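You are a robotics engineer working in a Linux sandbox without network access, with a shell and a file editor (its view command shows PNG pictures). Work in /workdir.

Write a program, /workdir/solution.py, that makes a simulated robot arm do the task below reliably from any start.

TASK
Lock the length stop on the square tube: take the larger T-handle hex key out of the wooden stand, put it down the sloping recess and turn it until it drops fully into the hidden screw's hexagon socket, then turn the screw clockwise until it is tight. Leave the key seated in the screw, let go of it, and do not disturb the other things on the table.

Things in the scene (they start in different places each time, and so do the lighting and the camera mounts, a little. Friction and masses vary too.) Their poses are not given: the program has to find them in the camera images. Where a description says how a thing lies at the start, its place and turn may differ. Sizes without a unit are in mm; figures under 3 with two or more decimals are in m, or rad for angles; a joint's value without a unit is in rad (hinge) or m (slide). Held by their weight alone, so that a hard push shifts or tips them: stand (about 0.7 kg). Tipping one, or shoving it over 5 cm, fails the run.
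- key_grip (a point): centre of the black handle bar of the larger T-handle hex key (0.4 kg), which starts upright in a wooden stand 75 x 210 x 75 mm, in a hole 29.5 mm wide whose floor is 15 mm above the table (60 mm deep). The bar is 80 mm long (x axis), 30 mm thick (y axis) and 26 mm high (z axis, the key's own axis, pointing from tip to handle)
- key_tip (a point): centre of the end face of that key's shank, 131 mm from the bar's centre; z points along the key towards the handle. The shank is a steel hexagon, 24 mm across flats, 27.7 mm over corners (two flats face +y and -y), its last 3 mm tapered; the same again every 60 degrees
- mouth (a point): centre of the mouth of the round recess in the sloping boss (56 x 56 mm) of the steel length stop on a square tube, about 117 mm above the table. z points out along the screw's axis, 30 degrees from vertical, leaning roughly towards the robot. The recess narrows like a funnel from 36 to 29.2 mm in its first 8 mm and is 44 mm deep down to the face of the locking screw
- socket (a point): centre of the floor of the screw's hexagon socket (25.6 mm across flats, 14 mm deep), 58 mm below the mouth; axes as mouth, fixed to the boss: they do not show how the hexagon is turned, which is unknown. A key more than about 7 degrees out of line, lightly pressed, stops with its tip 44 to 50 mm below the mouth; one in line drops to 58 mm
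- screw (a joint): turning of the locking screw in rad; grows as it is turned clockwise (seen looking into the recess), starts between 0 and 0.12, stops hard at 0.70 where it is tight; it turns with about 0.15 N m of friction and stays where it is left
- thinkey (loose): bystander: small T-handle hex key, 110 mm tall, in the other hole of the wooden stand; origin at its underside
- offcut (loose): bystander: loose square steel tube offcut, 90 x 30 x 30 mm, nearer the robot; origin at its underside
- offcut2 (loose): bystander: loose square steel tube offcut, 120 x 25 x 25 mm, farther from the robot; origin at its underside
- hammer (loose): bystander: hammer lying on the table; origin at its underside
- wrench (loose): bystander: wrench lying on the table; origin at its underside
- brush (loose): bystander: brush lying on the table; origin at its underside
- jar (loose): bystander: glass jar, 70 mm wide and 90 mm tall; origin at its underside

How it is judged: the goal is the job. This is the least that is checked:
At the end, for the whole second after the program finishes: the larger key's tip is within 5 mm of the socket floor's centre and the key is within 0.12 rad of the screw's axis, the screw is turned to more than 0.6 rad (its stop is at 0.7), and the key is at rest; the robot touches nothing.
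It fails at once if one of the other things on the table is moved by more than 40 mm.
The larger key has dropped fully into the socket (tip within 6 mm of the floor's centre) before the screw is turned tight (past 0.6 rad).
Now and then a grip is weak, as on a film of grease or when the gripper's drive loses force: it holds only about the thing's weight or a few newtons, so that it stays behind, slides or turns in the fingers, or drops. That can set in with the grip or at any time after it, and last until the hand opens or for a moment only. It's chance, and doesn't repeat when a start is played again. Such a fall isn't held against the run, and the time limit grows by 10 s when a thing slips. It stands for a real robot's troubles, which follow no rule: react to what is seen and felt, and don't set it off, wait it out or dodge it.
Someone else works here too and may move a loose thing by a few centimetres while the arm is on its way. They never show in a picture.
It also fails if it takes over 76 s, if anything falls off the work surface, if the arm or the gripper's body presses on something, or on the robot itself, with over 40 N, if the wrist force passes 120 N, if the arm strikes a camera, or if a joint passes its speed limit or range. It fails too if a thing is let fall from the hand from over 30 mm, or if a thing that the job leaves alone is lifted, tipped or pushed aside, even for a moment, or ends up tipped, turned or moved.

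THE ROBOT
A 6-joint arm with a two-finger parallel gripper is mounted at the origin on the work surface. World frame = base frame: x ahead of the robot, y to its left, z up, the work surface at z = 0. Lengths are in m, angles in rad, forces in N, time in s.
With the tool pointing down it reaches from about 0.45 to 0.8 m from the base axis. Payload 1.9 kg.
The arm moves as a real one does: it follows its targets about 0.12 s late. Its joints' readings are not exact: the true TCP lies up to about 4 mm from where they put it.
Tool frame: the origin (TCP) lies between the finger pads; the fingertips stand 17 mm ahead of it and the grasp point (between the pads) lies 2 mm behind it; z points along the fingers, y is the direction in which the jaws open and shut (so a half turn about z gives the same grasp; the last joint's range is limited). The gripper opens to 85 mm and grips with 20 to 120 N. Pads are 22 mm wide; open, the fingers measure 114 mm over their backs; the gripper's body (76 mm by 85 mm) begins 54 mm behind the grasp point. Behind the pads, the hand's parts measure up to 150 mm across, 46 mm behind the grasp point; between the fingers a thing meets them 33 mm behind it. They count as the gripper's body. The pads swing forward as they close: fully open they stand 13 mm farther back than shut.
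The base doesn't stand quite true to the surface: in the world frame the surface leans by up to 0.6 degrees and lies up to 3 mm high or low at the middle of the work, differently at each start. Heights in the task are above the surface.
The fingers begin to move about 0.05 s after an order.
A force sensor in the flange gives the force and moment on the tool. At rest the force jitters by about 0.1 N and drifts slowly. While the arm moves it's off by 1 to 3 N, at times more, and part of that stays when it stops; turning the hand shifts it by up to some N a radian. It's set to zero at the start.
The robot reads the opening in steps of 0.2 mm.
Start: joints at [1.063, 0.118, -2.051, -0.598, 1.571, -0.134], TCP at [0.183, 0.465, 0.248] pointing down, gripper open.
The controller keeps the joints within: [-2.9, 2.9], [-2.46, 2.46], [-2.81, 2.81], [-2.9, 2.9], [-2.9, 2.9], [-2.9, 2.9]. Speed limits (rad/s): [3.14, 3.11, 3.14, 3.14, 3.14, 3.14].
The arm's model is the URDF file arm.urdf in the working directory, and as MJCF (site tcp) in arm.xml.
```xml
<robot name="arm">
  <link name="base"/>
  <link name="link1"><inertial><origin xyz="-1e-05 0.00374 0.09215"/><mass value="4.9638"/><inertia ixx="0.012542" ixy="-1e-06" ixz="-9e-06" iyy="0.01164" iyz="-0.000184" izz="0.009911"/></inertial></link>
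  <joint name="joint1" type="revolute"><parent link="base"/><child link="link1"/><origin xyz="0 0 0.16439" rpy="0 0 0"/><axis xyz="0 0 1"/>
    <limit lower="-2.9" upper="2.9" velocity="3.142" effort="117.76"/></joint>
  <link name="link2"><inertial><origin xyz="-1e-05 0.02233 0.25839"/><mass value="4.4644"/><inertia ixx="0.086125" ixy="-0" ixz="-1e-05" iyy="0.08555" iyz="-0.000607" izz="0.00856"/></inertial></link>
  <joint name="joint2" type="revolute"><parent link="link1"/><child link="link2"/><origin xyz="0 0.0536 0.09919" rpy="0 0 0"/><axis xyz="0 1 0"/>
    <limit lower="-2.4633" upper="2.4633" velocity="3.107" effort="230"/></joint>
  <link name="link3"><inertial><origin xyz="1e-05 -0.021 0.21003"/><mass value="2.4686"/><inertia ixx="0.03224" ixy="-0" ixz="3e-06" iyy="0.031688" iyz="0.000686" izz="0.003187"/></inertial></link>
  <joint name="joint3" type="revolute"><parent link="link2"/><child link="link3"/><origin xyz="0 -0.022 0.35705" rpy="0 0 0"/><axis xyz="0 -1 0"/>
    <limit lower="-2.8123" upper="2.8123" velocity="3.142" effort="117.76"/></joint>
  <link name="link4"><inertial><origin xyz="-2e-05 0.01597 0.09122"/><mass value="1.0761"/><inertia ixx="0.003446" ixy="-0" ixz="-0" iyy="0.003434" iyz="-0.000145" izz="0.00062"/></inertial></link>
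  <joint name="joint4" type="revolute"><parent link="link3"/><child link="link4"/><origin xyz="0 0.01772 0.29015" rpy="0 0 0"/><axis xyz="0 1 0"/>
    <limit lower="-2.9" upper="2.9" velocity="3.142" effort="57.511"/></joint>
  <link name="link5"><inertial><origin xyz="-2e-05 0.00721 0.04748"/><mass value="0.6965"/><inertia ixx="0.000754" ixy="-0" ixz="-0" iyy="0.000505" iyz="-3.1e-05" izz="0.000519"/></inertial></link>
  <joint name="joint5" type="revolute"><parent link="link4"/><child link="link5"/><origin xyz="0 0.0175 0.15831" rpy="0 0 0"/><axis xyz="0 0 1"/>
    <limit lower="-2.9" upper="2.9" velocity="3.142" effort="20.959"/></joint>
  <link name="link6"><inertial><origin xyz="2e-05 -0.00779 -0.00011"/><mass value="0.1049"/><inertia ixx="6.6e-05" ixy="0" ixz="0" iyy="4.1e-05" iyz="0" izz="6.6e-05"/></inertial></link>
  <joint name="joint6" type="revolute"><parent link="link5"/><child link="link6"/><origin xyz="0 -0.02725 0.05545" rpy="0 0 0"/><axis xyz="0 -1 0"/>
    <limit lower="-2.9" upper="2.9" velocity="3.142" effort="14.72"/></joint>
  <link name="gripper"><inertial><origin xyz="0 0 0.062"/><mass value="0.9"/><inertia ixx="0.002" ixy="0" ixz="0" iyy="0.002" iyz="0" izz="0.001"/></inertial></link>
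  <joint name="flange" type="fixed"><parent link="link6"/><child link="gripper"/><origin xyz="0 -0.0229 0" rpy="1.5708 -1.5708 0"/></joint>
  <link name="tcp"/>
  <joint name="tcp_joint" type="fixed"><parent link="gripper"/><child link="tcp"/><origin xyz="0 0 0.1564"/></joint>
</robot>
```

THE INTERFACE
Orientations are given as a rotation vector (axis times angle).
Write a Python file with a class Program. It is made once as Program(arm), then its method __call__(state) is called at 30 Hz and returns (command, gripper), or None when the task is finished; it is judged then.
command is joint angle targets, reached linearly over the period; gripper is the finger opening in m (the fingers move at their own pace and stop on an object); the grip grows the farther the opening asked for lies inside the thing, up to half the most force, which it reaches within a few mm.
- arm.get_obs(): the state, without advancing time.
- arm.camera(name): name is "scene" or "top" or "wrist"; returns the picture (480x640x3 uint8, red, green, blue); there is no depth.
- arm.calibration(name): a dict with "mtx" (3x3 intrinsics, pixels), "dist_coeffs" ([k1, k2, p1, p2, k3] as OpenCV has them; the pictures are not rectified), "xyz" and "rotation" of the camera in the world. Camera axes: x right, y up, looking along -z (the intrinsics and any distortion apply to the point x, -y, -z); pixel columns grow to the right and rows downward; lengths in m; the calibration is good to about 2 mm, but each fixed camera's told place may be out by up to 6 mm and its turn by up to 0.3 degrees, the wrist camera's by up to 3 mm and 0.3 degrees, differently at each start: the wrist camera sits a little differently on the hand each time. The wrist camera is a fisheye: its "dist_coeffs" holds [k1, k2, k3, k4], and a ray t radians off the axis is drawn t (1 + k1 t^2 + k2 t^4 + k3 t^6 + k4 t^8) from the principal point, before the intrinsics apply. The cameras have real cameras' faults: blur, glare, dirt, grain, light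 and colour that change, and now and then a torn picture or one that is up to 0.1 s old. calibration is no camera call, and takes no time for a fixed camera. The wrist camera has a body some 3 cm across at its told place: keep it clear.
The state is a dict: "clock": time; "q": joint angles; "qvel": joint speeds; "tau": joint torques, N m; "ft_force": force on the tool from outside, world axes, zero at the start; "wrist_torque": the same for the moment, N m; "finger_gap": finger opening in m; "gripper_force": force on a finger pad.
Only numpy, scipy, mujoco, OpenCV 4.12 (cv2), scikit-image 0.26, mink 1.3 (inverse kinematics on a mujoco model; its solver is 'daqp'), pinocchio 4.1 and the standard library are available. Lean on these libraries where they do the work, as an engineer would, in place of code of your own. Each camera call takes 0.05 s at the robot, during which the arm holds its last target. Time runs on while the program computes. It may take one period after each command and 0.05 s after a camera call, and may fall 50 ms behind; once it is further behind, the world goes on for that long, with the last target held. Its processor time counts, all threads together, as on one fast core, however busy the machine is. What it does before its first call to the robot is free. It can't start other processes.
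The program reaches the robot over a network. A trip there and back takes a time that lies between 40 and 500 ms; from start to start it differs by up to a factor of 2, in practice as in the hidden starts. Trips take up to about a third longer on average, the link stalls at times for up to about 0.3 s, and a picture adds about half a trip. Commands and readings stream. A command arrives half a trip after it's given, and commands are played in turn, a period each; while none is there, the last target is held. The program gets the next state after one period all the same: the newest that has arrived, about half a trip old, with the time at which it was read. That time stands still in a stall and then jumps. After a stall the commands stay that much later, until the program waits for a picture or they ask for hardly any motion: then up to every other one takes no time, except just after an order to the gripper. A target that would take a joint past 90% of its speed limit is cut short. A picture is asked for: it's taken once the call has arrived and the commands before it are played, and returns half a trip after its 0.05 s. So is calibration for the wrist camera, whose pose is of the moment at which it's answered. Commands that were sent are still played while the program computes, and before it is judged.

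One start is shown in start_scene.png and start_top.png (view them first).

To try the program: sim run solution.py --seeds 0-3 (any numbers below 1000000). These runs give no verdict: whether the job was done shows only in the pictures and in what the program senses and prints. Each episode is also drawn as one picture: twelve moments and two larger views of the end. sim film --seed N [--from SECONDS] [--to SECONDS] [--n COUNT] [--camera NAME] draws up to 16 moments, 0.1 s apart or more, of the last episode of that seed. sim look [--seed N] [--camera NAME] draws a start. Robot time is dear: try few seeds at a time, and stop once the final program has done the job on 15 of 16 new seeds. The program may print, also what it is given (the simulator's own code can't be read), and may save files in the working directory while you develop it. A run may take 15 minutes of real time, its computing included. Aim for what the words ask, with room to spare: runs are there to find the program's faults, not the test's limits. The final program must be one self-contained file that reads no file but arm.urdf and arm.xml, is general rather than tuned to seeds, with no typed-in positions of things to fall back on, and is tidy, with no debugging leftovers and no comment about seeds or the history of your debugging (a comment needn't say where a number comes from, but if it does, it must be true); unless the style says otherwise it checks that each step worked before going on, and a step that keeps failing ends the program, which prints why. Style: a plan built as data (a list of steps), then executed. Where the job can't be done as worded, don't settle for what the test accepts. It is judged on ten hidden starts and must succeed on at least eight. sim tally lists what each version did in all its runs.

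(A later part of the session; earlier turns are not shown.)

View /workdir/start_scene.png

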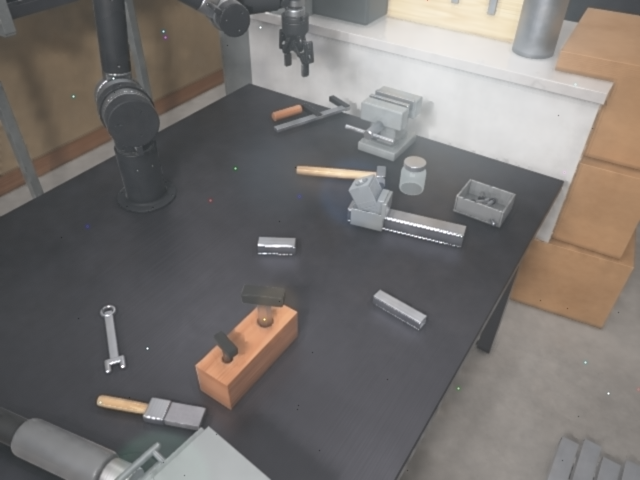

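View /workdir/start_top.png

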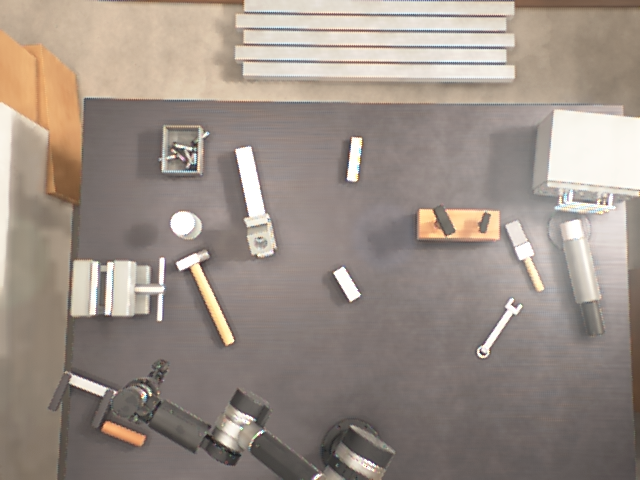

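```bash
cd /workdir && sh build.sh && wc -l solution.py && sed -n 1,520p solution.py
```

```bash
cd /workdir && sed -n 521,1000p solution.py
```

```bash
cd /workdir && sed -n '1001,$p' solution.py; sim tally
```

```text
1167 solution.py
"""Lock the length stop: fetch the large hex key, seat it in the hidden screw, tighten it.

The job is the list PLAN at the end of this file.  Things are found by fitting edge models to
the pictures; the key is put in and turned under force control.  Units: m, rad, N, s.
"""
from collections import Counter, deque, namedtuple
from itertools import cycle, product

import cv2
import mink
import mujoco
import numpy as np
from scipy.optimize import least_squares
from scipy.spatial.transform import Rotation

cv2.setNumThreads(1)

MM = 1e-3
DEG = np.pi / 180
PERIOD = 1 / 30
TIME_LIMIT = 76
SLIP_ALLOWANCE = 10

# The key and its stand.
HANDLE = np.array([80, 30, 26]) * MM
HANDLE_ROUNDING = 4 * MM
KEY_LENGTH = 131 * MM                   # centre of the handle to the tip
KEY_WEIGHT = 3.9
SHANK_RADIUS = 13.85 * MM               # to a corner of the hexagon
KEY_MIDDLE = 48 * MM                    # from the handle's centre
STAND = np.array([75, 210, 75]) * MM
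STAND_BEVEL = np.array([1, 1, 0]) * MM
HOLE_FLOOR = 15 * MM
HOLE_OFFSET = 50 * MM                   # of either hole from the middle of the stand

# The length stop.
MOUTH_HEIGHT = 117 * MM
SLOPE = 30 * DEG
BOSS_WIDTH = 56 * MM
MOUTH_RADIUS = 18 * MM
FUNNEL_DEPTH = 8 * MM
FACE_DEPTH = 44 * MM                    # of the screw's face below the mouth
SOCKET_DEPTH = 58 * MM
TUBE_WIDTH = 40 * MM
TUBE_TOP = 40 * MM
TUBE_SPAN = (110 * MM, 270 * MM)         # the bare part of the tube, measured from the mouth


class StepFailed(Exception):
    """A step's check did not hold.  `remedy` names an entry of REMEDIES, if not the step's own."""

    def __init__(self, reason, remedy=None):
        super().__init__(reason)
        self.remedy = remedy


def require(condition, reason, remedy=None):
    if not condition:
        raise StepFailed(reason, remedy)


# ---------------------------------------------------------------- poses

def pose(position=(0, 0, 0), rotvec=(0, 0, 0)):
    result = np.eye(4)
    result[:3, :3] = Rotation.from_rotvec(rotvec).as_matrix()
    result[:3, 3] = position
    return result


def shift(x=0.0, y=0.0, z=0.0):
    return pose((x, y, z))


def turn(x=0.0, y=0.0, z=0.0):
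    return pose(rotvec=(x, y, z))


def inverse(frame):
    return np.linalg.inv(frame)


def place(frame, points):
    return points @ frame[:3, :3].T + frame[:3, 3]


def rotvec_of(frame):
    return Rotation.from_matrix(frame[:3, :3]).as_rotvec()


def heading(frame):
    return np.arctan2(frame[1, 0], frame[0, 0])


def wrap(angle, period=2 * np.pi):
    return (angle + period / 2) % period - period / 2


def unit(vectors):
    return vectors / (np.linalg.norm(vectors, axis=-1, keepdims=True) + 1e-12)


FLIP = turn(x=np.pi)
MOUTH_IN_STOP = shift(z=MOUTH_HEIGHT) @ turn(y=-SLOPE)
FLANGE_IN_TOOL = np.array([0, 0, -156.4 * MM])
HALF_TURN = turn(z=np.pi)
TIP_IN_KEY = shift(z=-KEY_LENGTH)
# A key that rests on its handle's side and its tip, seen from the table under its middle (x: to the tip).
LYING = shift(-KEY_MIDDLE, 0, HANDLE[1] / 2) @ turn(z=-90 * DEG) @ turn(x=88.5 * DEG)


# ---------------------------------------------------------------- edge models

Edges = namedtuple("Edges", "points tangents")


def line(start, end, spacing):
    start, end = np.asarray(start, float), np.asarray(end, float)
    count = max(2, round(np.linalg.norm(end - start) / spacing))
    along = (np.arange(count)[:, None] + 0.5) / count
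    return Edges(start + along * (end - start), np.tile(unit(end - start), (count, 1)))


def join(*parts):
    return Edges(*(np.vstack(column) for column in zip(*parts)))


def moved(frame, edges):
    return Edges(place(frame, edges.points), edges.tangents @ frame[:3, :3].T)


def polyline(corners, spacing):
    return join(*(line(a, b, spacing) for a, b in zip(corners, corners[1:])))


def rectangle(length, width, height, spacing):
    signs = [(1, 1), (-1, 1), (-1, -1), (1, -1), (1, 1)]
    return polyline([(a * length / 2, b * width / 2, height) for a, b in signs], spacing)


def circle(radius, count):
    angle = np.linspace(0, 2 * np.pi, count, endpoint=False)
    cos, sin, zero = np.cos(angle), np.sin(angle), np.zeros(count)
    return Edges(radius * np.c_[cos, sin, zero], np.c_[-sin, cos, zero])


def stop_edges(eye):
    """Face of the boss, mouth and top of the tube.  Origin: on the table under the mouth."""
    face = join(rectangle(BOSS_WIDTH, BOSS_WIDTH, 0, 6 * MM), circle(MOUTH_RADIUS, 24))
    (near, far), half = TUBE_SPAN, TUBE_WIDTH / 2
    tube = [(near, half), (far, half), (far, -half), (near, -half)]
    return join(moved(MOUTH_IN_STOP, face), polyline([(*xy, TUBE_TOP) for xy in tube], 9 * MM))


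def stand_edges(eye):
    """Top of the stand.  Origin: on the table under its middle."""
    return rectangle(*(STAND - STAND_BEVEL), 10 * MM)


def handle_edges(eye):
    """Outline of the handle, a rounded box, as seen from `eye`.  Origin: its centre."""
    core = HANDLE / 2 - HANDLE_ROUNDING
    facing = lambda axis, side: side * eye[axis] > core[axis]
    parts = []
    for along, u, v in ((0, 1, 2), (1, 2, 0), (2, 0, 1)):
        for side_u, side_v in ((1, 1), (1, -1), (-1, 1), (-1, -1)):
            if facing(u, side_u) == facing(v, side_v):
                continue
            middle, reach = np.zeros(3), np.eye(3)[along] * core[along]
            middle[[u, v]] = side_u * core[u], side_v * core[v]
            outward = unit(np.cross(reach, middle - eye))
            middle += HANDLE_ROUNDING * np.sign(outward @ middle) * outward
            parts.append(line(middle - reach, middle + reach, 3 * MM))
    return join(*parts)


def handle_end_edges(eye):
    """The part of the handle's outline that stands well out of the fingers, towards `eye`."""
    edges = handle_edges(eye)
    outer = edges.points[:, 0] * np.sign(eye[0]) > 28 * MM
    return Edges(edges.points[outer], edges.tangents[outer])


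def key_edges(eye):
    """The handle's outline and the shank's flat that faces +y.  Origin: the handle's centre."""
    half, height = SHANK_RADIUS / 2, SHANK_RADIUS * np.cos(30 * DEG)
    top, end = -HANDLE[2] / 2 - 3 * MM, MM - KEY_LENGTH
    flat = [(-half, height, top), (-half, height, end), (half, height, end), (half, height, top)]
    return join(handle_edges(eye), polyline(flat, 3 * MM))


def lying_key_edges(eye):
    return moved(LYING, key_edges(place(inverse(LYING), eye)))


# ---------------------------------------------------------------- pictures

def sample(image, pixels):
    """Bilinear values of an image at an array of (column, row), zero outside it."""
    flat = pixels.astype(np.float32).reshape(-1, 2)
    padded = np.pad(flat, ((0, 256 - len(flat) % 256), (0, 0))).reshape(-1, 256, 2)
    values = cv2.remap(image, padded, None, cv2.INTER_LINEAR).reshape(-1, image.shape[2])
    return values[:len(flat)].reshape(*pixels.shape[:-1], image.shape[2])


class View:
    """A picture and the camera that took it.  `hand` is the tool pose, for the wrist camera."""

    def __init__(self, picture, lens, camera, hand=None, gap=0.0):
        self.image = cv2.GaussianBlur(picture.astype(np.float32), (0, 0), 0.8)
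        self.lens, self.camera, self.hand, self.gap = lens, camera, hand, gap
        self.fields = {}

    def project(self, points, camera=None):
        camera = (self.camera if camera is None else camera).astype(points.dtype)
        x, y, z = np.moveaxis((points - camera[:3, 3]) @ camera[:3, :3], -1, 0)
        k = self.lens["dist_coeffs"].tolist()
        (fx, _, cx), (_, fy, cy), _ = self.lens["mtx"].tolist()
        if self.hand is None:
            r2 = (x * x + y * y) / (z * z)
            scale = (1 + r2 * (k[0] + r2 * (k[1] + r2 * k[4]))) / z
        else:
            radius = np.sqrt(x * x + y * y) + 1e-9
            t = np.arctan2(radius, z)
            t2 = t * t
            scale = t * (1 + t2 * (k[0] + t2 * (k[1] + t2 * (k[2] + t2 * k[3])))) / radius
        return np.stack([fx * scale * x + cx, fy * scale * y + cy], axis=-1)

    def locate(self, points, tangents):
        """Pixels of edge points and the edges' directions there."""
        pixels = self.project(points)
        return pixels, unit(self.project(points + MM * tangents) - pixels)

    def visible(self, model, frame):
        """The model's edges, in its own frame, that the hand does not hide."""
        edges = model(place(inverse(frame), self.camera[:3, 3]))
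        if self.hand is None:
            return edges
        eye = place(inverse(self.hand), self.camera[:3, 3])
        sight = place(inverse(self.hand) @ frame, edges.points) - eye
        inner, outer = self.gap / 2 + MM, self.gap / 2 + 20 * MM
        blocks = [((-20 * MM, -75 * MM, -0.12), (20 * MM, 75 * MM, -62 * MM)),
                  ((-13 * MM, inner, -0.05), (13 * MM, outer, 18 * MM)),
                  ((-13 * MM, -outer, -0.05), (13 * MM, -inner, 18 * MM))]
        clear = np.ones(len(sight), bool)
        for block in blocks:
            crossings = (np.array(block)[:, None] - eye) / (sight + 1e-12)
            enter, leave = crossings.min(axis=0).max(axis=1), crossings.max(axis=0).min(axis=1)
            clear &= (enter > np.minimum(leave, 1)) | (leave < 0)
        return Edges(edges.points[clear], edges.tangents[clear])

    def edge_field(self, blur):
        """Cosine and sine of twice the gradient's angle, fading where edges are no more than noise."""
        if blur not in self.fields:
            gx, gy = (cv2.Sobel(self.image, cv2.CV_32F, *order) for order in ((1, 0), (0, 1)))
            xx, yy, xy = (cv2.GaussianBlur(cv2.transform(product, np.ones((1, 3))), (0, 0), blur)
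                          for product in (gx * gx, gy * gy, gx * gy))
            energy = xx + yy
            energy += 4 * np.median(energy[::4, ::4]) + 100
            self.fields[blur] = cv2.merge([(xx - yy) / energy, 2 * xy / energy])
        return self.fields[blur]

    def agreement(self, points, tangents, blur):
        """Per point: 1 on an edge that runs as the model's does, 0 on none, -1 on one across it."""
        pixels, direction = self.locate(points, tangents)
        field = sample(self.edge_field(blur), pixels)
        u, v = direction[..., 0], direction[..., 1]
        return field[..., 0] * (v * v - u * u) - field[..., 1] * 2 * u * v

    def nearest_edges(self, edges, reach):
        """Search `reach` pixels across each edge; give pixels, normals (to the dark side), found."""
        pixels, along = self.locate(*edges)
        normal = along[:, ::-1] * (1, -1)
        offsets = np.arange(-reach - 1, reach + 1.01, 0.5)
        strip = (pixels[:, None, None] + offsets[:, None, None] * normal[:, None, None]
                 + np.arange(-2, 3)[:, None] * along[:, None, None])
        change = np.gradient(sample(self.image, strip).mean(axis=2), axis=1)
        slope = np.linalg.norm(change, axis=2)
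        before, here, after = slope[:, :-2], slope[:, 1:-1], slope[:, 2:]
        merit = here * ((here >= before) & (here > after)) * np.exp(-(offsets[1:-1] / reach) ** 2)
        best = np.arange(len(pixels)), merit.argmax(axis=1)
        fraction = (before - after)[best] / np.minimum((before - 2 * here + after)[best], -1e-6) / 2
        offset = offsets[1:-1][best[1]] + 0.5 * np.clip(fraction, -0.5, 0.5)
        darker = np.where(change[:, 1:-1][best].sum(axis=1) < 0, 1, -1)
        return pixels + offset[:, None] * normal, darker[:, None] * normal, merit[best] > 0.6


def steps(reach, step):
    return step * np.arange(-round(reach / step), round(reach / step) + 1)


def grid(x=0.0, y=0.0, z=0.0, angle=0.0):
    return np.stack(np.meshgrid(x, y, z, angle), axis=-1).reshape(-1, 4)


def nearby(reach, step, angle_reach, angle_step):
    return grid(x=steps(reach, step), y=steps(reach, step), angle=steps(angle_reach, angle_step))


def search(model, view, frame, offsets, blur=1.0):
    """Best of the poses that lie (x, y, z, turn about z) off `frame`; poor ones are dropped early."""
    if not len(offsets):
        return frame, 0.0
    edges = view.visible(model, frame)
    order = np.random.default_rng(0).permutation(len(edges.points))
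    offsets, total = offsets.astype(np.float32), np.zeros(len(offsets))
    rotation, origin = frame[:3, :3].T.astype(np.float32), frame[:3, 3].astype(np.float32)
    for batch in np.array_split(order, max(1, len(order) // 8)):
        cos, sin = np.cos(offsets[:, 3:]), np.sin(offsets[:, 3:])
        points, tangents = (
            np.stack([cos * x - sin * y, sin * x + cos * y, z + 0 * cos], axis=-1)
            for x, y, z in (column[batch].T.astype(np.float32) for column in edges))
        points += offsets[:, None, :3]
        total += view.agreement(points @ rotation + origin, tangents @ rotation, blur).sum(axis=1)
        keep = np.argsort(-total)[:max(1000, len(total) // 5)]
        offsets, total = offsets[keep], total[keep]
    *position, angle = offsets[0].tolist()
    every = model(place(inverse(frame), view.camera[:3, 3])).points
    return frame @ pose(position, (0, 0, angle)), total[0] / len(every)


def probe(view, shade, frame, offsets, point):
    """Value of `shade`, a grey image, at a point of a thing, for each of the thing's poses."""
    (x, y, z), cos, sin = point, np.cos(offsets[:, 3]), np.sin(offsets[:, 3])
    points = offsets[:, :3] + np.c_[cos * x - sin * y, sin * x + cos * y, 0 * cos + z]
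    return sample(shade[..., None], view.project(place(frame, points).astype(np.float32)))[:, 0]


def search_stand(view, frame, offsets):
    """Like `search`, among the poses that put the stand's top on the colour of wood."""
    red, _, blue = cv2.split(cv2.GaussianBlur(view.image, (0, 0), 2))
    warmth = (red - blue) / (red + blue + 30)
    total = 0
    for x, y in ((22, 0), (-22, 85), (-22, -85), (22, 85), (22, -85), (-22, 0)):
        total = total + probe(view, warmth, frame, offsets, (x * MM, y * MM, STAND[2]))
        keep = np.argsort(-total)[:max(5000, len(total) // 3)]
        offsets, total = offsets[keep], total[keep]
    return search(stand_edges, view, frame, offsets, blur=1.4)


def search_lying_key(view, stand):
    """The likeliest pose of a key on the table below the camera: a black bar across a steel shank."""
    below = shift(*view.camera[:2, 3], stand[2, 3])
    offsets = nearby(0.21, 5 * MM, 180 * DEG, 5 * DEG)
    offsets = offsets[np.any(np.abs(place(inverse(stand) @ below, offsets[:, :3])) > STAND / 2, axis=1)]
    whiteness = cv2.GaussianBlur(np.maximum(2 * view.image.min(axis=2) - view.image.max(axis=2), 1), (0, 0), 1)
    brightness = view.image.mean(axis=2)
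    tests = ((whiteness, -20 * MM, (-KEY_MIDDLE, 0)), (whiteness, 20 * MM, (-KEY_MIDDLE, 28 * MM)),
             (whiteness, 60 * MM, (-KEY_MIDDLE, -28 * MM)), (brightness, 60 * MM, (100 * MM, 0)))
    for shade, on_shank, darker in tests:       # the handle, and the table beyond the tip
        light, dark = (probe(view, shade, below, offsets, (*xy, 27 * MM)) for xy in ((on_shank, 0), darker))
        offsets = offsets[light >= 1.15 * dark]
    rough, _ = search(lying_key_edges, view, below, offsets, blur=1.3)
    return search(lying_key_edges, view, rough, nearby(10 * MM, 1.5 * MM, 6 * DEG, 1.5 * DEG))


MOUNT_SPREAD = np.r_[[1.7 * MM] * 3, [0.17 * DEG] * 3]
BLEED = 0.4         # pixels by which light typically spills over an edge
Fit = namedtuple("Fit", "frame mount_error support")


def fit(model, views, frame, spread, calibrate=False):
    """Refine a pose on the edges in the views; `spread` is how far off its six values may be.

    With `calibrate`, the error of the wrist camera's mount is fitted as well.  The result's
    support is the share of the model's edges that lie on edges in the pictures.
    """
    scale = np.r_[spread, MOUNT_SPREAD if calibrate else [], BLEED]

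    def unpack(x):
        x = x * scale
        return frame @ pose(x[:3], x[3:6]), pose(x[6:9], x[9:12]) if calibrate else np.eye(4)

    def misses(x):
        current, error = unpack(x)
        return BLEED * (1 + x[-1]) + np.concatenate([
            ((view.project(place(current, points), camera @ error) - pixels) * normal).sum(axis=1)
            for view, camera, points, pixels, normal in matches])

    cameras, x = [view.camera for view in views], np.zeros(len(scale))
    for reach in (5, 3, 2):
        (current, error), matches, count = unpack(x), [], 0
        for view, camera in zip(views, cameras):
            view.camera = camera @ error
            edges = view.visible(model, current)
            pixels, normal, found = view.nearest_edges(moved(current, edges), reach)
            matches.append((view, camera, edges.points[found], pixels[found], normal[found]))
            view.camera, count = camera, count + len(found)
        soft = reach / 4
        x = least_squares(lambda x: np.r_[soft * np.arcsinh(misses(x) / soft), x],
                          x, method="lm", xtol=1e-3, ftol=1e-3, max_nfev=8 * (len(x) + 1)).x
    return Fit(*unpack(x), np.sum(np.abs(misses(x)) < 0.8) / max(1, count))


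# ---------------------------------------------------------------- the robot

def smooth(share):
    share = np.clip(share, 0, 1)
    return share ** 3 * (10 - 15 * share + 6 * share ** 2)


def to_polar(tool):
    """Radius, bearing, height, yaw from the bearing, pitch, roll.

    Paths that are straight in these go round the base, keep the last joint within its range
    and keep a level handle bar level.
    """
    x, y, z = tool[:3, 3]
    yaw, pitch, roll = Rotation.from_matrix((tool @ FLIP)[:3, :3]).as_euler("ZYX")
    bearing = np.arctan2(y, x)
    return np.array([np.hypot(x, y), bearing, z, wrap(yaw - bearing), pitch, roll])


def from_polar(polar):
    radius, bearing, z, yaw, pitch, roll = polar
    return pose((radius * np.cos(bearing), radius * np.sin(bearing), z),
                Rotation.from_euler("ZYX", (yaw + bearing, pitch, roll)).as_rotvec()) @ FLIP


def least_twisted(*tools):
    """Of equivalent tool poses, the one that has the last joint nearest to its middle."""
    return min(tools, key=lambda tool: abs(to_polar(tool)[3] + 13 * DEG))


class Robot:
    """The arm, hand and cameras.  Motions are generators that yield one command a period."""

    JOINT_LIMITS = np.array([2.88, 2.44, 2.79, 2.88, 2.88, 2.88])

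    def __init__(self, arm):
        self.arm = arm
        self.kinematics = mink.Configuration(mujoco.MjModel.from_xml_path("arm.xml"))
        self.task = mink.FrameTask("tcp", "site", position_cost=1.0, orientation_cost=0.3)
        self.state = arm.get_obs()
        self.joints = np.array(self.state["q"])
        self.target = self.forward(self.joints)
        self.opening = self.gap
        self.wrenches = deque(maxlen=8)
        self.stale = 0                  # periods for which no new reading has arrived
        self.lenses = {name: arm.calibration(name) for name in ("top", "wrist")}
        self.mount = inverse(self.target) @ self.told_pose("wrist")

    def told_pose(self, name):
        return pose(self.lenses[name]["xyz"], self.lenses[name]["rotation"]) @ FLIP

    def forward(self, joints):
        self.kinematics.update(np.array(joints))
        return self.kinematics.get_transform_frame_to_world("tcp", "site").as_matrix()

    def solve(self, tool, joints, limits=JOINT_LIMITS):
        """The joint angles next to `joints` that give this tool pose."""
        self.kinematics.update(np.array(joints))
        self.task.set_target(mink.SE3.from_matrix(tool))
        for _ in range(20):
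            change = mink.solve_ik(self.kinematics, [self.task], 1.0, "daqp", damping=1e-6, limits=[])
            size = np.abs(change).max()
            self.kinematics.integrate_inplace(change * min(1, 0.4 / (size + 1e-12)), 1.0)
            if size < 2e-3:
                break
        joints = self.kinematics.q.copy()
        require(size < 2e-3 and np.all(np.abs(joints) < limits), "a pose is out of reach")
        return joints

    def wrist_height(self, joints):
        self.kinematics.update(np.array(joints))
        return self.kinematics.get_transform_frame_to_world("link4", "body").translation()[2]

    def update(self, state):
        self.stale = self.stale + 1 if state["clock"] == self.state["clock"] else 0
        self.state = state
        self.wrenches.append(np.r_[state["ft_force"], state["wrist_torque"]])

    @property
    def tool(self):
        return self.forward(self.state["q"])

    @property
    def gap(self):
        return self.state["finger_gap"]

    def wrench(self, count=2):
        return np.mean(list(self.wrenches)[-count:], axis=0)

    def look(self, name="wrist"):
        picture = self.arm.camera(name)
        if name != "wrist":
            return View(picture, self.lenses[name], self.told_pose(name))
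        self.state = self.arm.get_obs()
        tool = self.tool
        return View(picture, self.lenses[name], tool @ self.mount, tool, self.gap)

    def rest_and_look(self):
        yield from self.hold(0.35)
        return self.look()

    def command(self, tool):
        self.joints, self.target = self.solve(tool, self.joints), tool
        yield self.joints, self.opening

    def hold(self, seconds):
        for _ in range(round(seconds / PERIOD)):
            yield self.joints, self.opening

    def schedule(self, goals, speed, start=None):
        """Corners of the path through `goals` and the time for each leg; fails if out of reach."""
        tool, joints = start or (self.target, self.joints)
        corners, times = np.array([to_polar(each) for each in (tool, *goals)]), []
        for a, b in zip(corners, corners[1:]):
            pieces, slowest = 1 + int(5 * np.abs(b - a).max()), 0.0
            for polar in np.linspace(a, b, pieces + 1)[1:]:
                following = from_polar(polar)
                angles = self.solve(following, joints)
                slowest = max(slowest, np.abs(angles - joints).max() / 1.15,
                              np.linalg.norm(following[:3, 3] - tool[:3, 3]) / speed)
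                tool, joints = following, angles
            times.append(np.hypot(slowest * pieces, 0.5))
        return corners, np.array(times), (tool, joints)

    def move(self, *goals, speed=0.4, watch=None):
        """Move through `goals`, rounding the corners a little and calling `watch` all the way."""
```

```text
        corners, times, _ = self.schedule(goals, speed)
        overlaps = 0.35 * np.minimum(times[:-1], times[1:])
        starts = np.r_[0, np.cumsum(times[:-1] - overlaps)]
        for now in np.arange(0, starts[-1] + times[-1], PERIOD) + PERIOD:
            if watch:
                watch()
            shares = smooth((now - starts) / times)
            yield from self.command(from_polar(corners[0] + shares @ np.diff(corners, axis=0)))

    def guard(self, limit):
        """A `watch` for `move` that fails the step if the force changes by more than `limit`."""
        before = self.wrench(6)[:3]
        return lambda: require(np.linalg.norm(self.wrench()[:3] - before) < limit, "the hand met something")

    def grip(self, opening):
        """Order an opening and wait until the fingers are there, or have closed on something."""
        self.opening, closing, pressing = opening, opening < self.gap, 0
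        for _ in range(round(1.6 / PERIOD)):
            yield self.joints, self.opening
            pressing += closing and not self.stale and self.state["gripper_force"] > 2
            if abs(self.gap - opening) < 2 * MM or pressing == 4:
                return


class Recess:
    """The way into the recess.

    Near the robot the elbow cannot fold enough to hold the key on the axis, so there it enters
    more upright by `lean`, which the bore's play allows, and straightens as it goes in.
    """

    def __init__(self, mouth, lean=0.0):
        self.mouth, self.lean = mouth, lean

    def tip_pose(self, depth, angle, offset=(0, 0)):
        lean = np.interp(depth, (FUNNEL_DEPTH, FACE_DEPTH + 6 * MM), (self.lean, 0))
        pivot = max(0, depth - FUNNEL_DEPTH) / 2
        return self.mouth @ pose((*offset, pivot - depth), (0, lean, 0)) @ pose((0, 0, -pivot), (0, 0, angle))


class Feed:
    """Force control of the key's tip along the screw's axis; sideways it gives way.

    Readings come about half a second after the commands that cause them, so the force is kept
    in bounds by limiting how far the commanded depth may lead the measured one.
    """

    PRESS = 10.0
    TOUCH = 4.0
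    MOMENT_WEIGHT = 30.0                # the moment's reading drifts far less than the force's
    TORQUE_DRIFT = 0.6                  # N m per radian turned: slower changes are the sensor's own

    def __init__(self, robot, recess, tip_in_hand, tare, depth, angle):
        self.robot, self.recess, self.tip_in_hand, self.tare = robot, recess, tip_in_hand, tare
        self.offset, self.goal_depth, self.goal_angle = np.zeros(2), depth, angle
        self.torque_zero = 0.0
        self.depths = deque(maxlen=round(2.5 / PERIOD))
        self.sense()

    def sense(self):
        """Depth and turn of the tip, and the force on it and torque about the axis."""
        tool = inverse(self.recess.mouth) @ self.robot.tool
        tip = tool @ self.tip_in_hand
        self.depth = -tip[2, 3]
        self.depths.append(self.depth)
        self.angle = self.goal_angle + wrap(heading(tip) - self.goal_angle)
        force, moment = (self.robot.wrench() - self.tare).reshape(2, 3) @ self.recess.mouth[:3, :3]
        lever = np.cross(np.eye(3), tip[:3, 3] - place(tool, FLANGE_IN_TOOL))
        force = np.linalg.lstsq(np.vstack([np.eye(3), self.MOMENT_WEIGHT * lever]),
                                np.r_[force, self.MOMENT_WEIGHT * moment])[0]
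        self.side, self.push, self.torque = force[:2], force[2], moment[2] - self.torque_zero

    @property
    def touching(self):
        return self.push > self.TOUCH

    def progress(self, seconds):
        """How much deeper the tip has gone in that time; unbounded until so long has been watched."""
        count = round(seconds / PERIOD)
        return self.depth - self.depths[-count] if len(self.depths) >= count else np.inf

    @property
    def stuck(self):
        return self.progress(2.5) < 0.7 * MM

    def step(self, speed, turning=0.0):
        """One period: go in at `speed` while free, else press; turn anticlockwise at `turning`."""
        if self.robot.stale < 3:
            lead = (self.PRESS - self.push) * 0.08 * MM + (0 if self.touching else 0.4 * speed)
            self.goal_depth += np.clip(self.depth + lead - self.goal_depth, -20 * MM * PERIOD, speed * PERIOD)
            excess = max(0.0, np.linalg.norm(self.side) - 0.5)
            self.offset += unit(self.side) * min(excess * 0.45 * MM, 3 * MM) * PERIOD
            self.goal_angle += turning * PERIOD
            drift = self.TORQUE_DRIFT * abs(turning) * PERIOD
            self.torque_zero += np.clip(self.torque, -drift, drift)
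        tip = self.recess.tip_pose(self.goal_depth, self.goal_angle, self.offset)
        yield from self.robot.command(tip @ inverse(self.tip_in_hand))
        self.sense()
        require(np.linalg.norm([*self.side, self.push]) < 60, "the force on the key is too high")


# ---------------------------------------------------------------- the steps

def within_reach(angles):
    """Poses, counted from MIDDLE, that lie in front of the robot and within its reach."""
    poses = grid(x=steps(0.32, 7 * MM), y=steps(0.56, 7 * MM), angle=angles)
    x, y, _ = place(MIDDLE, poses[:, :3]).T
    return poses[(np.hypot(x, y) > REACH[0]) & (np.hypot(x, y) < REACH[1]) & (x > np.abs(y))]


def ticks(seconds):
    return range(round(seconds / PERIOD))


def raised(tool, height):
    return shift(z=max(0, height - tool[2, 3])) @ tool


REACH = (0.44, 0.8)
MIDDLE = shift(x=np.mean(REACH))
STOP_POSES = within_reach(steps(45 * DEG, 3 * DEG))
STAND_POSES = within_reach(steps(90 * DEG, 5 * DEG))
HANDLE_POSES_IN_RECESS = grid(steps(10 * MM, 2 * MM), steps(10 * MM, 2 * MM),
                              KEY_LENGTH - np.arange(13, 62, 3) * MM, steps(45 * DEG, 3 * DEG))
ON_TABLE = (10 * MM, 10 * MM, 4 * MM, 0.3 * DEG, 0.3 * DEG, 3 * DEG)
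ON_KNOWN_TABLE = (5 * MM, 5 * MM, 0.2 * MM, 0.1 * DEG, 0.1 * DEG, 3 * DEG)

WIDE, OPEN, NARROW, SHUT = 85 * MM, 70 * MM, 46 * MM, 12 * MM
EMPTY = 20 * MM                         # fingers nearer together than this hold no key
FIRM_GRIP = 45.0                        # a sound grip reads 60 N
GRASP_IN_KEY = shift(z=-5 * MM) @ FLIP
CLEAR_HEIGHT = 165 * MM                 # above everything in the middle of the table
STANDOFF = 55 * MM                      # of the key's tip from the mouth, after carrying
RELEASE_DEPTH = 32 * MM                 # at which a key held by its shank is left in the recess
SEATED_DEPTH = 55.5 * MM
EASY_FOLD = 2.73                        # of the elbow, beyond which the key enters leaning
FOLD_PER_LEAN = 0.7

# Points on the hand, its fingers half open, and on its camera, in the tool's frame.
HAND_OUTLINE = MM * np.array(
    [(a * x, b * y, z) for a in (1, -1) for b in (1, 0, -1)
     for x, y, z in ((11, 31, 15), (14, 42, -20), (20, 64, -48), (38, 66, -75), (38, 43, -120))]
    + [(65 + x, y, -108) for x in (-17, 17) for y in (-20, 20)])


class Job:
    """What is known of the scene, and the steps, each a generator of commands."""

    def __init__(self, robot):
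        self.robot, self.home = robot, robot.target
        self.overviews = cycle(["top", "wrist"])
        self.recess_vantages = cycle(np.array([-20, -45, 0]) * MM)     # a repeated look avoids the same glare
        self.stand_vantages = cycle(np.array([0, -30, 15]) * MM)
        self.twist_guesses = cycle(np.array([3.5, -7, 10.5, -7]) * DEG)
        self.stop = self.mouth = self.recess = self.stand = self.key = None
        self.key_in_hand = self.seen_in_hand = self.tare = self.feed = None
        self.slide = 0.0                # how much sooner than reckoned the tip may meet something
        self.entry_angle = 0.0
        self.lost_at = self.look_offsets = None
        self.tightened = 0.0            # how far the seated key has been turned clockwise
        self.slipped = False

    def time_left(self):
        return TIME_LIMIT + SLIP_ALLOWANCE * self.slipped - self.robot.state["clock"]

    # Finding things.

    def survey(self):
        robot, camera = self.robot, next(self.overviews)
        vantage = self.home if camera == "top" else MIDDLE @ shift(-0.12, 0, 0.36) @ FLIP
        if not np.allclose(robot.target, vantage):
            yield from robot.move(raised(robot.target, self.home[2, 3]), vantage)
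            yield from robot.hold(0.35)
        view = robot.look(camera)
        self.stop, stop_score = search(stop_edges, view, MIDDLE, STOP_POSES, blur=1.3)
        self.stand, stand_score = search_stand(view, MIDDLE, STAND_POSES)
        require(stop_score > 0.2, "the length stop is not to be seen")
        require(stand_score > 0.2, "the stand is not to be seen")
        self.key, _ = self.search_holes(view)

    def search_holes(self, view):
        offsets = nearby(8 * MM, 2 * MM, 90 * DEG, 3 * DEG)
        places = (self.stand @ shift(0, end * HOLE_OFFSET, HOLE_FLOOR + KEY_LENGTH) for end in (1, -1))
        return max((search(handle_edges, view, each, offsets) for each in places), key=lambda hit: hit[1])

    def update_stand(self, view):
        stand, score = search_stand(view, self.stand, nearby(75 * MM, 3 * MM, 26 * DEG, 2 * DEG))
        if score > 0.25:
            self.stand = stand
        return score > 0.25

    def measure_recess(self):
        """Two views a quarter turn apart give the mouth and the wrist camera's true mount."""
        robot, back = self.robot, shift(next(self.recess_vantages), 0, -110 * MM)
        yield from robot.move(self.stop @ MOUTH_IN_STOP @ turn(y=20 * DEG) @ FLIP @ back)
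        views = [(yield from robot.rest_and_look())]
        stop, score = search(stop_edges, views[0], self.stop, nearby(36 * MM, 2 * MM, 6 * DEG, 1.2 * DEG))
        require(score > 0.35, "the length stop is not where it seemed to be")
        recess = self.plan_entry(stop @ MOUTH_IN_STOP)
        yield from robot.move(recess.mouth @ turn(y=recess.lean) @ turn(z=self.entry_angle) @ FLIP @ back)
        views.append((yield from robot.rest_and_look()))
        found = fit(stop_edges, views, stop, ON_TABLE, calibrate=True)
        require(found.support > 0.55, "the two views of the length stop do not agree")
        robot.mount = robot.mount @ found.mount_error
        self.stop, self.mouth = found.frame, found.frame @ MOUTH_IN_STOP
        self.recess = Recess(self.mouth, recess.lean)

    def plan_entry(self, mouth):
        """The key enters with its bar level, so that its weight does not twist it between the pads."""
        facing = least_twisted(*(mouth @ turn(z=side * 90 * DEG) @ FLIP for side in (1, -1)))
        self.entry_angle = heading(inverse(mouth) @ facing)
        joints = self.robot.solve(facing @ shift(z=-KEY_LENGTH - 20 * MM), self.robot.joints, limits=np.inf)
        return Recess(mouth, np.clip((abs(joints[2]) - EASY_FOLD) / FOLD_PER_LEAN, 0, 12 * DEG))

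    def grasp_pose(self):
        return least_twisted(self.key @ GRASP_IN_KEY, self.key @ HALF_TURN @ GRASP_IN_KEY)

    def sight_key_in_stand(self):
        """Close in on the key until a near view finds it where it was expected."""
        robot, height, aside = self.robot, 95 * MM, next(self.stand_vantages)
        robot.opening = OPEN
        for _ in range(5):
            yield from robot.move(self.grasp_pose() @ shift(aside * height / (95 * MM), 0, -height))
            view = yield from robot.rest_and_look()
            self.stand[2, 3] = self.stop[2, 3]
            require(self.update_stand(view), "the stand is not where it seemed to be", "start again")
            key, _ = self.search_holes(view)
            found = fit(handle_edges, [view], key, (4 * MM, 4 * MM, 2 * MM, 0.3 * DEG, 0.3 * DEG, 3 * DEG))
            require(found.support > 0.55, "the key is not to be seen in the stand")
            change, self.key = np.linalg.norm(found.frame[:2, 3] - self.key[:2, 3]), found.frame
            self.stand[2, 3] = self.key[2, 3] - HOLE_FLOOR - KEY_LENGTH
            if height < 50 * MM and change < 5 * MM:
                return
            height = 42 * MM if change < 25 * MM else 95 * MM
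        raise StepFailed("the stand does not stay put")

    def over_handle(self, angle, lean):
        """Tool pose clear of a handle in the recess, more upright than the screw by `lean`."""
        height = place(inverse(self.mouth), self.key[:3, 3])[2]
        return self.mouth @ pose((0, 0, height), (0, lean, 0)) @ turn(z=angle) @ FLIP @ shift(z=-62 * MM)

    def measure_key_in_recess(self, angle, leans):
        """Look at the handle from two sides, with the hand turned to `angle`; gives the tip's depth."""
        views = []
        for lean in leans:
            if not np.allclose(self.robot.target, self.over_handle(angle, lean), atol=2 * MM):
                yield from self.robot.move(self.over_handle(angle, lean))
            views.append((yield from self.robot.rest_and_look()))
        spread = (3 * MM, 3 * MM, 6 * MM, 2 * DEG, 2 * DEG, 3 * DEG)
        guesses = (search(handle_edges, view, self.mouth @ turn(z=angle), HANDLE_POSES_IN_RECESS)[0]
                   for view in views)
        found = max((fit(handle_edges, views, guess, spread) for guess in guesses), key=lambda f: f.support)
        seen = inverse(self.mouth) @ found.frame
        require(found.support > 0.58, "the key is not to be seen in the recess")
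        x, y, z = seen[:3, 3]
        self.key = self.mouth @ pose((x, y, z), (-y / KEY_LENGTH, x / KEY_LENGTH, 0)) @ turn(z=heading(seen))
        return KEY_LENGTH - z

    def sight_key_in_recess(self):
        level = self.mouth @ turn(z=heading(inverse(self.mouth) @ self.key))
        facing = least_twisted(level @ FLIP, level @ HALF_TURN @ FLIP)
        self.robot.opening = WIDE
        yield from self.measure_key_in_recess(heading(inverse(self.mouth) @ facing), (38 * DEG, 15 * DEG))

    # Holding the key.

    def require_key_held(self, remedy=None):
        if self.robot.gap < EMPTY:
            self.slipped = True
            raise StepFailed("the key has slipped out of the fingers", remedy)

    def require_not_dropped(self):
        self.require_key_held("key lost")

    def require_firm_grip(self):
        self.require_key_held()
        require(self.robot.state["gripper_force"] > FIRM_GRIP and self.robot.gap < HANDLE[1] + 3 * MM,
                "the grip is weak")

    def grasp(self):
        robot = self.robot
        tool = min((self.key @ GRASP_IN_KEY, self.key @ HALF_TURN @ GRASP_IN_KEY),
                   key=lambda each: np.linalg.norm(rotvec_of(inverse(robot.target) @ each)))
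        yield from robot.move(tool, speed=0.06, watch=robot.guard(15))
        view = yield from robot.rest_and_look()
        key = tool @ inverse(GRASP_IN_KEY)
        seen = fit(handle_edges, [view], key, (3 * MM, 3 * MM, MM, 0.5 * DEG, 0.5 * DEG, 2 * DEG))
        offset = np.linalg.norm(seen.frame[:3, 3] - key[:3, 3])
        require(seen.support > 0.4 and offset < 4 * MM, "the handle is not midway between the fingers")
        yield from robot.hold(0.15)
        self.tare = robot.wrench(4) - (0, 0, KEY_WEIGHT, 0, 0, 0)
        yield from robot.grip(SHUT)
        require(abs(robot.gap - HANDLE[1]) < 3 * MM, "the fingers did not close on the handle")
        view = robot.look()
        x, _, z = place(inverse(view.hand), key[:3, 3])
        self.key_in_hand = shift(x, 0, z) @ FLIP
        spread = (2 * MM, MM, 0.05 * MM, 0.1 * DEG, 0.1 * DEG, DEG)
        seen = fit(handle_end_edges, [view], view.hand @ self.key_in_hand, spread)
        self.seen_in_hand = inverse(view.hand) @ seen.frame

    def measure_slide(self):
        """How far the handle seems to have slid out of the fingers since they closed."""
        view = yield from self.robot.rest_and_look()
        spread = (0.05 * MM, 0.3 * MM, 10 * MM, 0.1 * DEG, 0.1 * DEG, 0.3 * DEG)
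        fits = [fit(handle_end_edges, [view], view.hand @ self.seen_in_hand @ shift(z=-guess), spread)
                for guess in (0, 12 * MM, 24 * MM)]
        found = max(fits, key=lambda each: each.support + 0.1 * (each is fits[0]))
        slide = -(inverse(view.hand @ self.seen_in_hand) @ found.frame)[2, 3]
        self.slide = slide if found.support > 0.5 and slide > 4 * MM else 0.0

    def draw_key(self):
        """Raise the key while its tip is still in the hole, and see that it came along."""
        robot = self.robot
        yield from robot.move(shift(z=45 * MM) @ robot.target, speed=0.06, watch=self.require_firm_grip)
        yield from self.measure_slide()
        self.slipped |= bool(self.slide)
        self.require_firm_grip()
        require(not self.slide, "the key slides in the fingers")

    def put_back(self):
        """Lower the key to the floor of its hole and let go of it."""
        robot = self.robot
        drop = (robot.target @ self.key_in_hand)[2, 3] - self.key[2, 3] - self.slide - 2 * MM
        if drop > 0 and robot.gap > EMPTY:
            yield from robot.move(shift(z=-drop) @ robot.target, speed=0.06)
            yield from robot.hold(0.2)
        yield from self.open_hand(OPEN)

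    def open_hand(self, opening):
        if self.key_in_hand is not None and self.robot.gap > EMPTY and self.feed:
            self.key = self.robot.tool @ self.key_in_hand
        self.key_in_hand = self.seen_in_hand = self.feed = None
        self.slide = 0.0
        yield from self.robot.grip(opening)
        require(self.robot.gap > opening - 5 * MM, "the fingers did not open")

    def back_off(self):
        yield from self.open_hand(OPEN)
        yield from self.robot.move(raised(self.robot.target, self.key[2, 3] + 65 * MM), speed=0.12)

    def tool_for_tip(self, depth):
        return self.recess.tip_pose(depth, self.entry_angle) @ inverse(self.key_in_hand @ TIP_IN_KEY)

    def carry(self):
        robot = self.robot
        self.plan_entry(self.mouth)
        rise = max(0, CLEAR_HEIGHT - (robot.target @ self.key_in_hand @ TIP_IN_KEY)[2, 3])
        yield from robot.move(shift(z=rise) @ robot.target, self.tool_for_tip(-STANDOFF),
                              speed=0.2, watch=self.require_not_dropped)
        yield from self.measure_slide()

    def try_another_twist(self):
        """The tip missed the funnel, so the key may have turned between the pads: guess how."""
        yield from self.robot.move(self.tool_for_tip(-20 * MM - self.slide), speed=0.06, watch=self.require_not_dropped)
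        self.key_in_hand = turn(y=next(self.twist_guesses)) @ self.key_in_hand

    # Recovering a key that has fallen.

    def find_lost_key(self):
        """Look down on the place where the key was lost: it is in its hole, the recess or on the table."""
        robot = self.robot
        if self.key_in_hand is not None:
            self.lost_at = robot.tool @ self.key_in_hand @ shift(z=-KEY_MIDDLE)
            self.look_offsets = cycle((-0.07, -0.17, 0.03))
        radius, bearing = to_polar(self.lost_at)[:2]
        yield from self.open_hand(NARROW)
        overview = from_polar((np.clip(radius + next(self.look_offsets), 0.38, 0.7), bearing, 0.29, 0, 0, 0))
        yield from robot.move(raised(robot.target, 0.27))
        robot.opening = WIDE
        yield from robot.move(overview)
        view = yield from robot.rest_and_look()
        self.update_stand(view)
        finds = {"table": search_lying_key(view, self.stand), "stand": self.search_holes(view)}
        if np.linalg.norm(self.lost_at[:2, 3] - self.mouth[:2, 3]) < 90 * MM:
            level = self.mouth @ turn(z=self.entry_angle)
            finds["recess"] = search(handle_edges, view, level, HANDLE_POSES_IN_RECESS)
        where = max(finds, key=lambda name: finds[name][1] + 0.1 * (name == "table"))
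        self.key, score = finds[where]
        require(score > (0.5 if where == "table" else 0.62), "the key is nowhere to be seen")
        require(where == "table", f"the key stands in the {where}", f"look at the {where} again")
        self.key[2, 3] = self.table_height(self.key[:2, 3])
        radius, bearing = to_polar(self.key)[:2]
        yield from robot.move(from_polar((np.clip(radius - 0.05, 0.38, 0.76), bearing, 0.2, 0, 0, 0)))
        near = yield from robot.rest_and_look()
        lying, _ = search(lying_key_edges, near, self.key, nearby(10 * MM, 2 * MM, 6 * DEG, 1.5 * DEG))
        found = fit(lying_key_edges, [view, near], lying, ON_KNOWN_TABLE)
        require(found.support > 0.55, "the key does not lie flat on the table")
        self.key = found.frame @ LYING

    def table_height(self, point):
        known = np.array([self.stop[:3, 3], self.stand[:3, 3]])
        return np.average(known[:, 2], weights=1 / np.linalg.norm(known[:, :2] - point, axis=1))

    def hand_is_clear(self, tool):
        """Whether the hand would miss the stand with the small key, the stop and the tube."""
        boxes = ((self.stand, (-41, -109, 0), (41, 109, 80)),
                 (self.stand, (-33, -83, 0), (33, 83, 130)),
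                 (self.stop, (-30, -35, 0), (82, 35, 135)),
                 (self.stop, (0, -24, 0), (274, 24, 44)))
        for frame, low, high in boxes:
            points = place(inverse(frame) @ tool, HAND_OUTLINE) / MM
            if np.all((points > low) & (points < high), axis=1).any():
                return False
        return True

    def away_from_shank(self, tool):
        back = tool @ shift(z=-45 * MM)
        return back, shift(*self.mouth[:3, 2] * 85 * MM) @ back

    def plan_pick_up(self):
        """A grasp on the shank from which the arm can take the key into the recess and leave it there."""
        robot = self.robot
        for along, slant, spin, half in product((48, 64, 80), (15, 0, 30), (0, 30, -30, 60, -60), (0, 180)):
            grasp = shift(z=-along * MM) @ turn(x=(90 + slant) * DEG) @ turn(z=(90 - half) * DEG)
            grasp = grasp @ shift(z=-(7 + slant / 8) * MM)
            tool, above = self.key @ grasp, self.key @ grasp @ shift(z=-45 * MM)
            self.key_in_hand, self.entry_angle = inverse(grasp), (spin - 90) * DEG
            if not (self.hand_is_clear(tool) and self.hand_is_clear(above)):
                continue
            try:
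                *_, reached = robot.schedule([raised(above, 0.2), above, tool], 1.0)
                inside = self.tool_for_tip(RELEASE_DEPTH)
                robot.schedule([raised(tool, 0.24), self.tool_for_tip(-STANDOFF), inside,
                                *self.away_from_shank(inside)], 1.0, start=reached)
            except StepFailed:
                continue
            if robot.wrist_height(reached[1]) > 0.13:
                return above, tool
        self.key_in_hand = None
        raise StepFailed("the hand cannot get at the key where it lies", "give up")

    def reach_for_shank(self):
        robot = self.robot
        above, tool = self.plan_pick_up()
        robot.opening = NARROW
        yield from robot.move(raised(above, 0.2), above, speed=0.25)
        yield from robot.hold(0.3)
        yield from robot.move(tool, speed=0.04, watch=robot.guard(12))

    def grasp_shank(self):
        robot = self.robot
        yield from robot.grip(NARROW)
        yield from robot.hold(0.3)
        yield from robot.grip(SHUT)
        yield from robot.hold(0.3)
        require(22 * MM < robot.gap < 29 * MM, "the fingers did not close on the shank", "key lost")
        self.require_firm_grip()

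    def carry_by_shank(self):
        yield from self.robot.move(raised(self.robot.target, 0.24), self.tool_for_tip(-STANDOFF),
                                   speed=0.2, watch=self.require_not_dropped)

    def lower_by_shank(self):
        while self.feed.goal_depth < RELEASE_DEPTH:
            yield from self.feed.step(12 * MM)
            self.require_key_held()
            require(not self.feed.stuck, "the key sticks in the recess")

    def let_go_of_shank(self):
        yield from self.robot.hold(0.2)
        yield from self.open_hand(NARROW)
        yield from self.robot.move(*self.away_from_shank(self.robot.target), speed=0.12)

    # Working the screw.

    def start_feed(self, depth, angle):
        self.feed = Feed(self.robot, self.recess, self.key_in_hand @ TIP_IN_KEY, self.tare, depth, angle)

    def enter_recess(self):
        robot, start = self.robot, -5 * MM - self.slide
        yield from robot.move(self.tool_for_tip(start), speed=0.08, watch=self.require_not_dropped)
        yield from robot.hold(0.2)
        self.tare = robot.wrench(4)
        self.start_feed(start, self.entry_angle)
        while self.feed.depth < FUNNEL_DEPTH + 3 * MM:
            yield from self.feed.step(8 * MM)
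            self.require_not_dropped()
            require(not self.feed.stuck, "the key does not go into the funnel")

    def straighten(self):
```

```text
        """A key left in the recess leans; bring it into line about its tip."""
        tip = inverse(self.mouth) @ self.robot.target @ self.key_in_hand @ TIP_IN_KEY
        depth, self.entry_angle = -tip[2, 3] - MM, heading(tip)
        self.start_feed(depth, self.entry_angle)
        self.require_firm_grip()
        yield from self.robot.move(self.tool_for_tip(depth), speed=0.015)
        yield from self.robot.hold(0.3)

    def lower_to_screw(self):
        feed = self.feed
        while feed.depth < (FACE_DEPTH - 4 * MM if feed.touching else SEATED_DEPTH):
            easy = feed.goal_depth + self.slide < FACE_DEPTH - 2 * MM and np.linalg.norm(feed.side) < 5
            yield from feed.step(16 * MM if easy else 5 * MM)
            self.require_key_held()
            require(not feed.stuck, "the key sticks in the recess")

    def work(self, speed, turning):
        yield from self.feed.step(speed, turning)
        self.require_firm_grip()
        if self.feed.depth > SOCKET_DEPTH + 7 * MM:
            self.slipped = True
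            raise StepFailed("the key has slid back in the fingers")

    def seat(self):
        """While the key stands on the screw, turn it anticlockwise, which cannot tighten the screw."""
        feed = self.feed
        start, seated = feed.angle, min(SEATED_DEPTH, max(feed.depth, FACE_DEPTH) + 8 * MM)
        pressing, turn_back_to = 0, None
        for _ in ticks(13):
            if feed.torque < -0.25 and turn_back_to is None:    # the socket has caught the key
                turn_back_to, seated = feed.angle - 9 * DEG, min(seated, SOCKET_DEPTH - 5 * MM)
            if turn_back_to is not None and feed.goal_angle > turn_back_to:
                turning = -0.3
            elif turn_back_to is None and feed.touching and feed.depth < seated and feed.progress(0.2) < 0.4 * MM:
                turning = 0.2
            else:
                turning = np.clip(feed.torque - np.clip(feed.torque, -0.1, 0.1), -0.2, 0.2)
            yield from self.work(5 * MM, turning)
            pressing = pressing + 1 if feed.touching and abs(feed.torque) < 0.2 and abs(turning) < 0.1 else 0
            if pressing * PERIOD > 0.4 and feed.depth > seated and feed.progress(0.4) < 0.5 * MM:
                return
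            if feed.angle - start > 75 * DEG or (pressing * PERIOD > 1.5 and feed.stuck):
                break
        raise StepFailed("the key does not drop into the socket")

    def tighten(self):
        """Turn clockwise, slowly once the stop may be near, until the torque rises steeply."""
        feed = self.feed
        start, earlier = feed.angle, self.tightened
        for _ in ticks(12):
            yield from self.work(1.5 * MM, -0.4 if self.tightened < 21 * DEG else -0.15)
            self.tightened = earlier + start - feed.angle
            far_enough = self.tightened > 31 * DEG
            if feed.torque > (0.38 if far_enough else 0.8):
                feed.goal_angle = feed.angle
                yield from self.work(1.5 * MM, 0.0)
                require(far_enough, "the screw blocks early")
                return
            if start - feed.angle > 72 * DEG:
                break
        raise StepFailed("the screw does not get tight")

    def hand_angle(self):
        return heading(inverse(self.mouth) @ self.robot.target)

    def let_go(self):
        yield from self.open_hand(WIDE)
        yield from self.robot.move(self.over_handle(self.hand_angle(), 15 * DEG), speed=0.1)

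    def check_seated(self):
        depth = yield from self.measure_key_in_recess(self.hand_angle(), (15 * DEG, 38 * DEG))
        require(depth > SOCKET_DEPTH - 5 * MM, f"the key is only {depth / MM:.0f} mm deep")


# ---------------------------------------------------------------- the plan

# `remedy` is taken when the step fails, provided that `reserve` seconds are left.
Step = namedtuple("Step", "name action remedy reserve", defaults=[-np.inf])

SURVEY = [
    Step("survey the table", Job.survey, "start again"),
    Step("measure the recess", Job.measure_recess, "start again"),
]
SIGHT = [Step("sight the key in the stand", Job.sight_key_in_stand, "look at the stand again")]
FETCH = [
    Step("grasp the key in the stand", Job.grasp, "back off from the stand"),
    Step("draw the key", Job.draw_key, "grasp again in the stand"),
    Step("carry the key to the recess", Job.carry, "give up"),
]
ENTER = [Step("enter the recess", Job.enter_recess, "funnel missed")]
LET_GO = [Step("let go of the key", Job.let_go, "grasp again in the recess")]
LOCK = [
    Step("lower the key to the screw", Job.lower_to_screw, "grasp again in the recess"),
    Step("seat the key in the socket", Job.seat, "grasp again in the recess"),
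    Step("tighten the screw", Job.tighten, "grasp again in the recess"),
    *LET_GO,
    Step("check that the key is seated", Job.check_seated, "look at the recess again", reserve=20),
]

PLAN = SURVEY + SIGHT + FETCH + ENTER + LOCK

RETAKE = [
    Step("sight the key in the recess", Job.sight_key_in_recess, "look at the recess again"),
    Step("grasp the key in the recess", Job.grasp, "grasp again in the recess"),
    Step("straighten the key", Job.straighten, "grasp again in the recess"),
]
FIND_FALLEN = [
    Step("find the key on the table", Job.find_lost_key, "key lost"),
    Step("reach for the shank", Job.reach_for_shank, "key lost"),
]
FETCH_BY_SHANK = [
    Step("grasp the shank", Job.grasp_shank, "grasp the shank again"),
    Step("carry the key by its shank", Job.carry_by_shank, "give up"),
]
ENTER_BY_SHANK = [
    Step("enter the recess by the shank", Job.enter_recess, "funnel missed by the shank"),
    Step("lower the key by its shank", Job.lower_by_shank, "let go of the shank"),
]
LET_GO_OF_SHANK = [Step("let go of the shank", Job.let_go_of_shank, "give up")]
TWIST = [Step("try another twist", Job.try_another_twist, "give up")]
BACK_OFF = [Step("back off", Job.back_off, "back off from the stand")]
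PUT_BACK = [Step("put the key back", Job.put_back, "back off from the stand")]

# What replaces the rest of the plan when a step fails.
REMEDIES = {
    "start again": PLAN,
    "look at the stand again": SIGHT + FETCH + ENTER + LOCK,
    "back off from the stand": BACK_OFF + SIGHT + FETCH + ENTER + LOCK,
    "grasp again in the stand": PUT_BACK + FETCH + ENTER + LOCK,
    "funnel missed": TWIST + ENTER + LOCK,
    "look at the recess again": RETAKE + LOCK,
    "grasp again in the recess": LET_GO + RETAKE + LOCK,
    "key lost": FIND_FALLEN + FETCH_BY_SHANK + ENTER_BY_SHANK + LET_GO_OF_SHANK + RETAKE + LOCK,
    "grasp the shank again": FETCH_BY_SHANK + ENTER_BY_SHANK + LET_GO_OF_SHANK + RETAKE + LOCK,
    "funnel missed by the shank": TWIST + ENTER_BY_SHANK + LET_GO_OF_SHANK + RETAKE + LOCK,
    "let go of the shank": LET_GO_OF_SHANK + RETAKE + LOCK,
    "give up": [],
}
MOST_FAILURES = 5


def execute(plan, job):
    remaining, failures = deque(plan), Counter()
    while remaining:
        step = remaining.popleft()
        try:
            for command in step.action(job):
                yield command
                require(job.key_in_hand is not None or job.time_left() > 1.5, "time is up", "give up")
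        except StepFailed as failure:
            failures[step.name] += 1
            remaining = deque(REMEDIES[failure.remedy or step.remedy])
            print(f"{job.robot.state['clock']:.1f} s: could not {step.name}: {failure}.")
            if not remaining or failures[step.name] == MOST_FAILURES or job.time_left() < step.reserve:
                print(f"Giving up after {failures[step.name]} attempt(s) to {step.name}.")
                return
    print("Done: the screw is tight and the key is seated.")


class Program:
    def __init__(self, arm):
        self.job = Job(Robot(arm))
        self.commands = execute(PLAN, self.job)

    def __call__(self, state):
        self.job.robot.update(state)
        return next(self.commands, None)
versions 1-1: 2 runs
version 2, dev/probe1.py: 2 runs, on seeds 0-1; peak wrist force 3 N, highest fall 0 mm, largest shift of a thing to be left alone 0 mm
version 3, dev/run.py: 2 runs, on seeds 2-3; peak wrist force 30 N, highest fall 0 mm, largest shift of a thing to be left alone 3 mm
version 4, dev/run.py: 2 runs, on seeds 3-4; peak wrist force 18 N, highest fall 0 mm, largest shift of a thing to be left alone 3 mm
version 5, dev/run.py: 4 runs, on seeds 4-7; peak wrist force 32 N, highest fall 0 mm, largest shift of a thing to be left alone 3 mm
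version 6, dev/run.py: 6 runs, on seeds 8-13; peak wrist force 46 N, highest fall 0 mm, largest shift of a thing to be left alone 4 mm
version 7, dev/run.py: 1 runs, on seeds 13; peak wrist force 25 N, highest fall 0 mm, largest shift of a thing to be left alone 3 mm
version 8, dev/run.py: 3 runs, on seeds 14-16; peak wrist force 7 N, highest fall 130 mm, largest shift of a thing to be left alone 3 mm
version 9, dev/run.py: 3 runs, on seeds 14-16; peak wrist force 17 N, highest fall 140 mm, largest shift of a thing to be left alone 3 mm
version 10, dev/run.py: 3 runs, on seeds 14-16; peak wrist force 25 N, highest fall 116 mm, largest shift of a thing to be left alone 3 mm
version 11, dev/run.py: 3 runs, on seeds 16-18; peak wrist force 23 N, highest fall 130 mm, largest shift of a thing to be left alone 3 mm
version 12, dev/run.py: 8 runs, on seeds 20-27; peak wrist force 29 N, highest fall 0 mm, largest shift of a thing to be left alone 3 mm
version 13, dev/run.py: 8 runs, on seeds 23-24,27-32; peak wrist force 33 N, highest fall 0 mm, largest shift of a thing to be left alone 3 mm
The program as it stands hasn't run.
```

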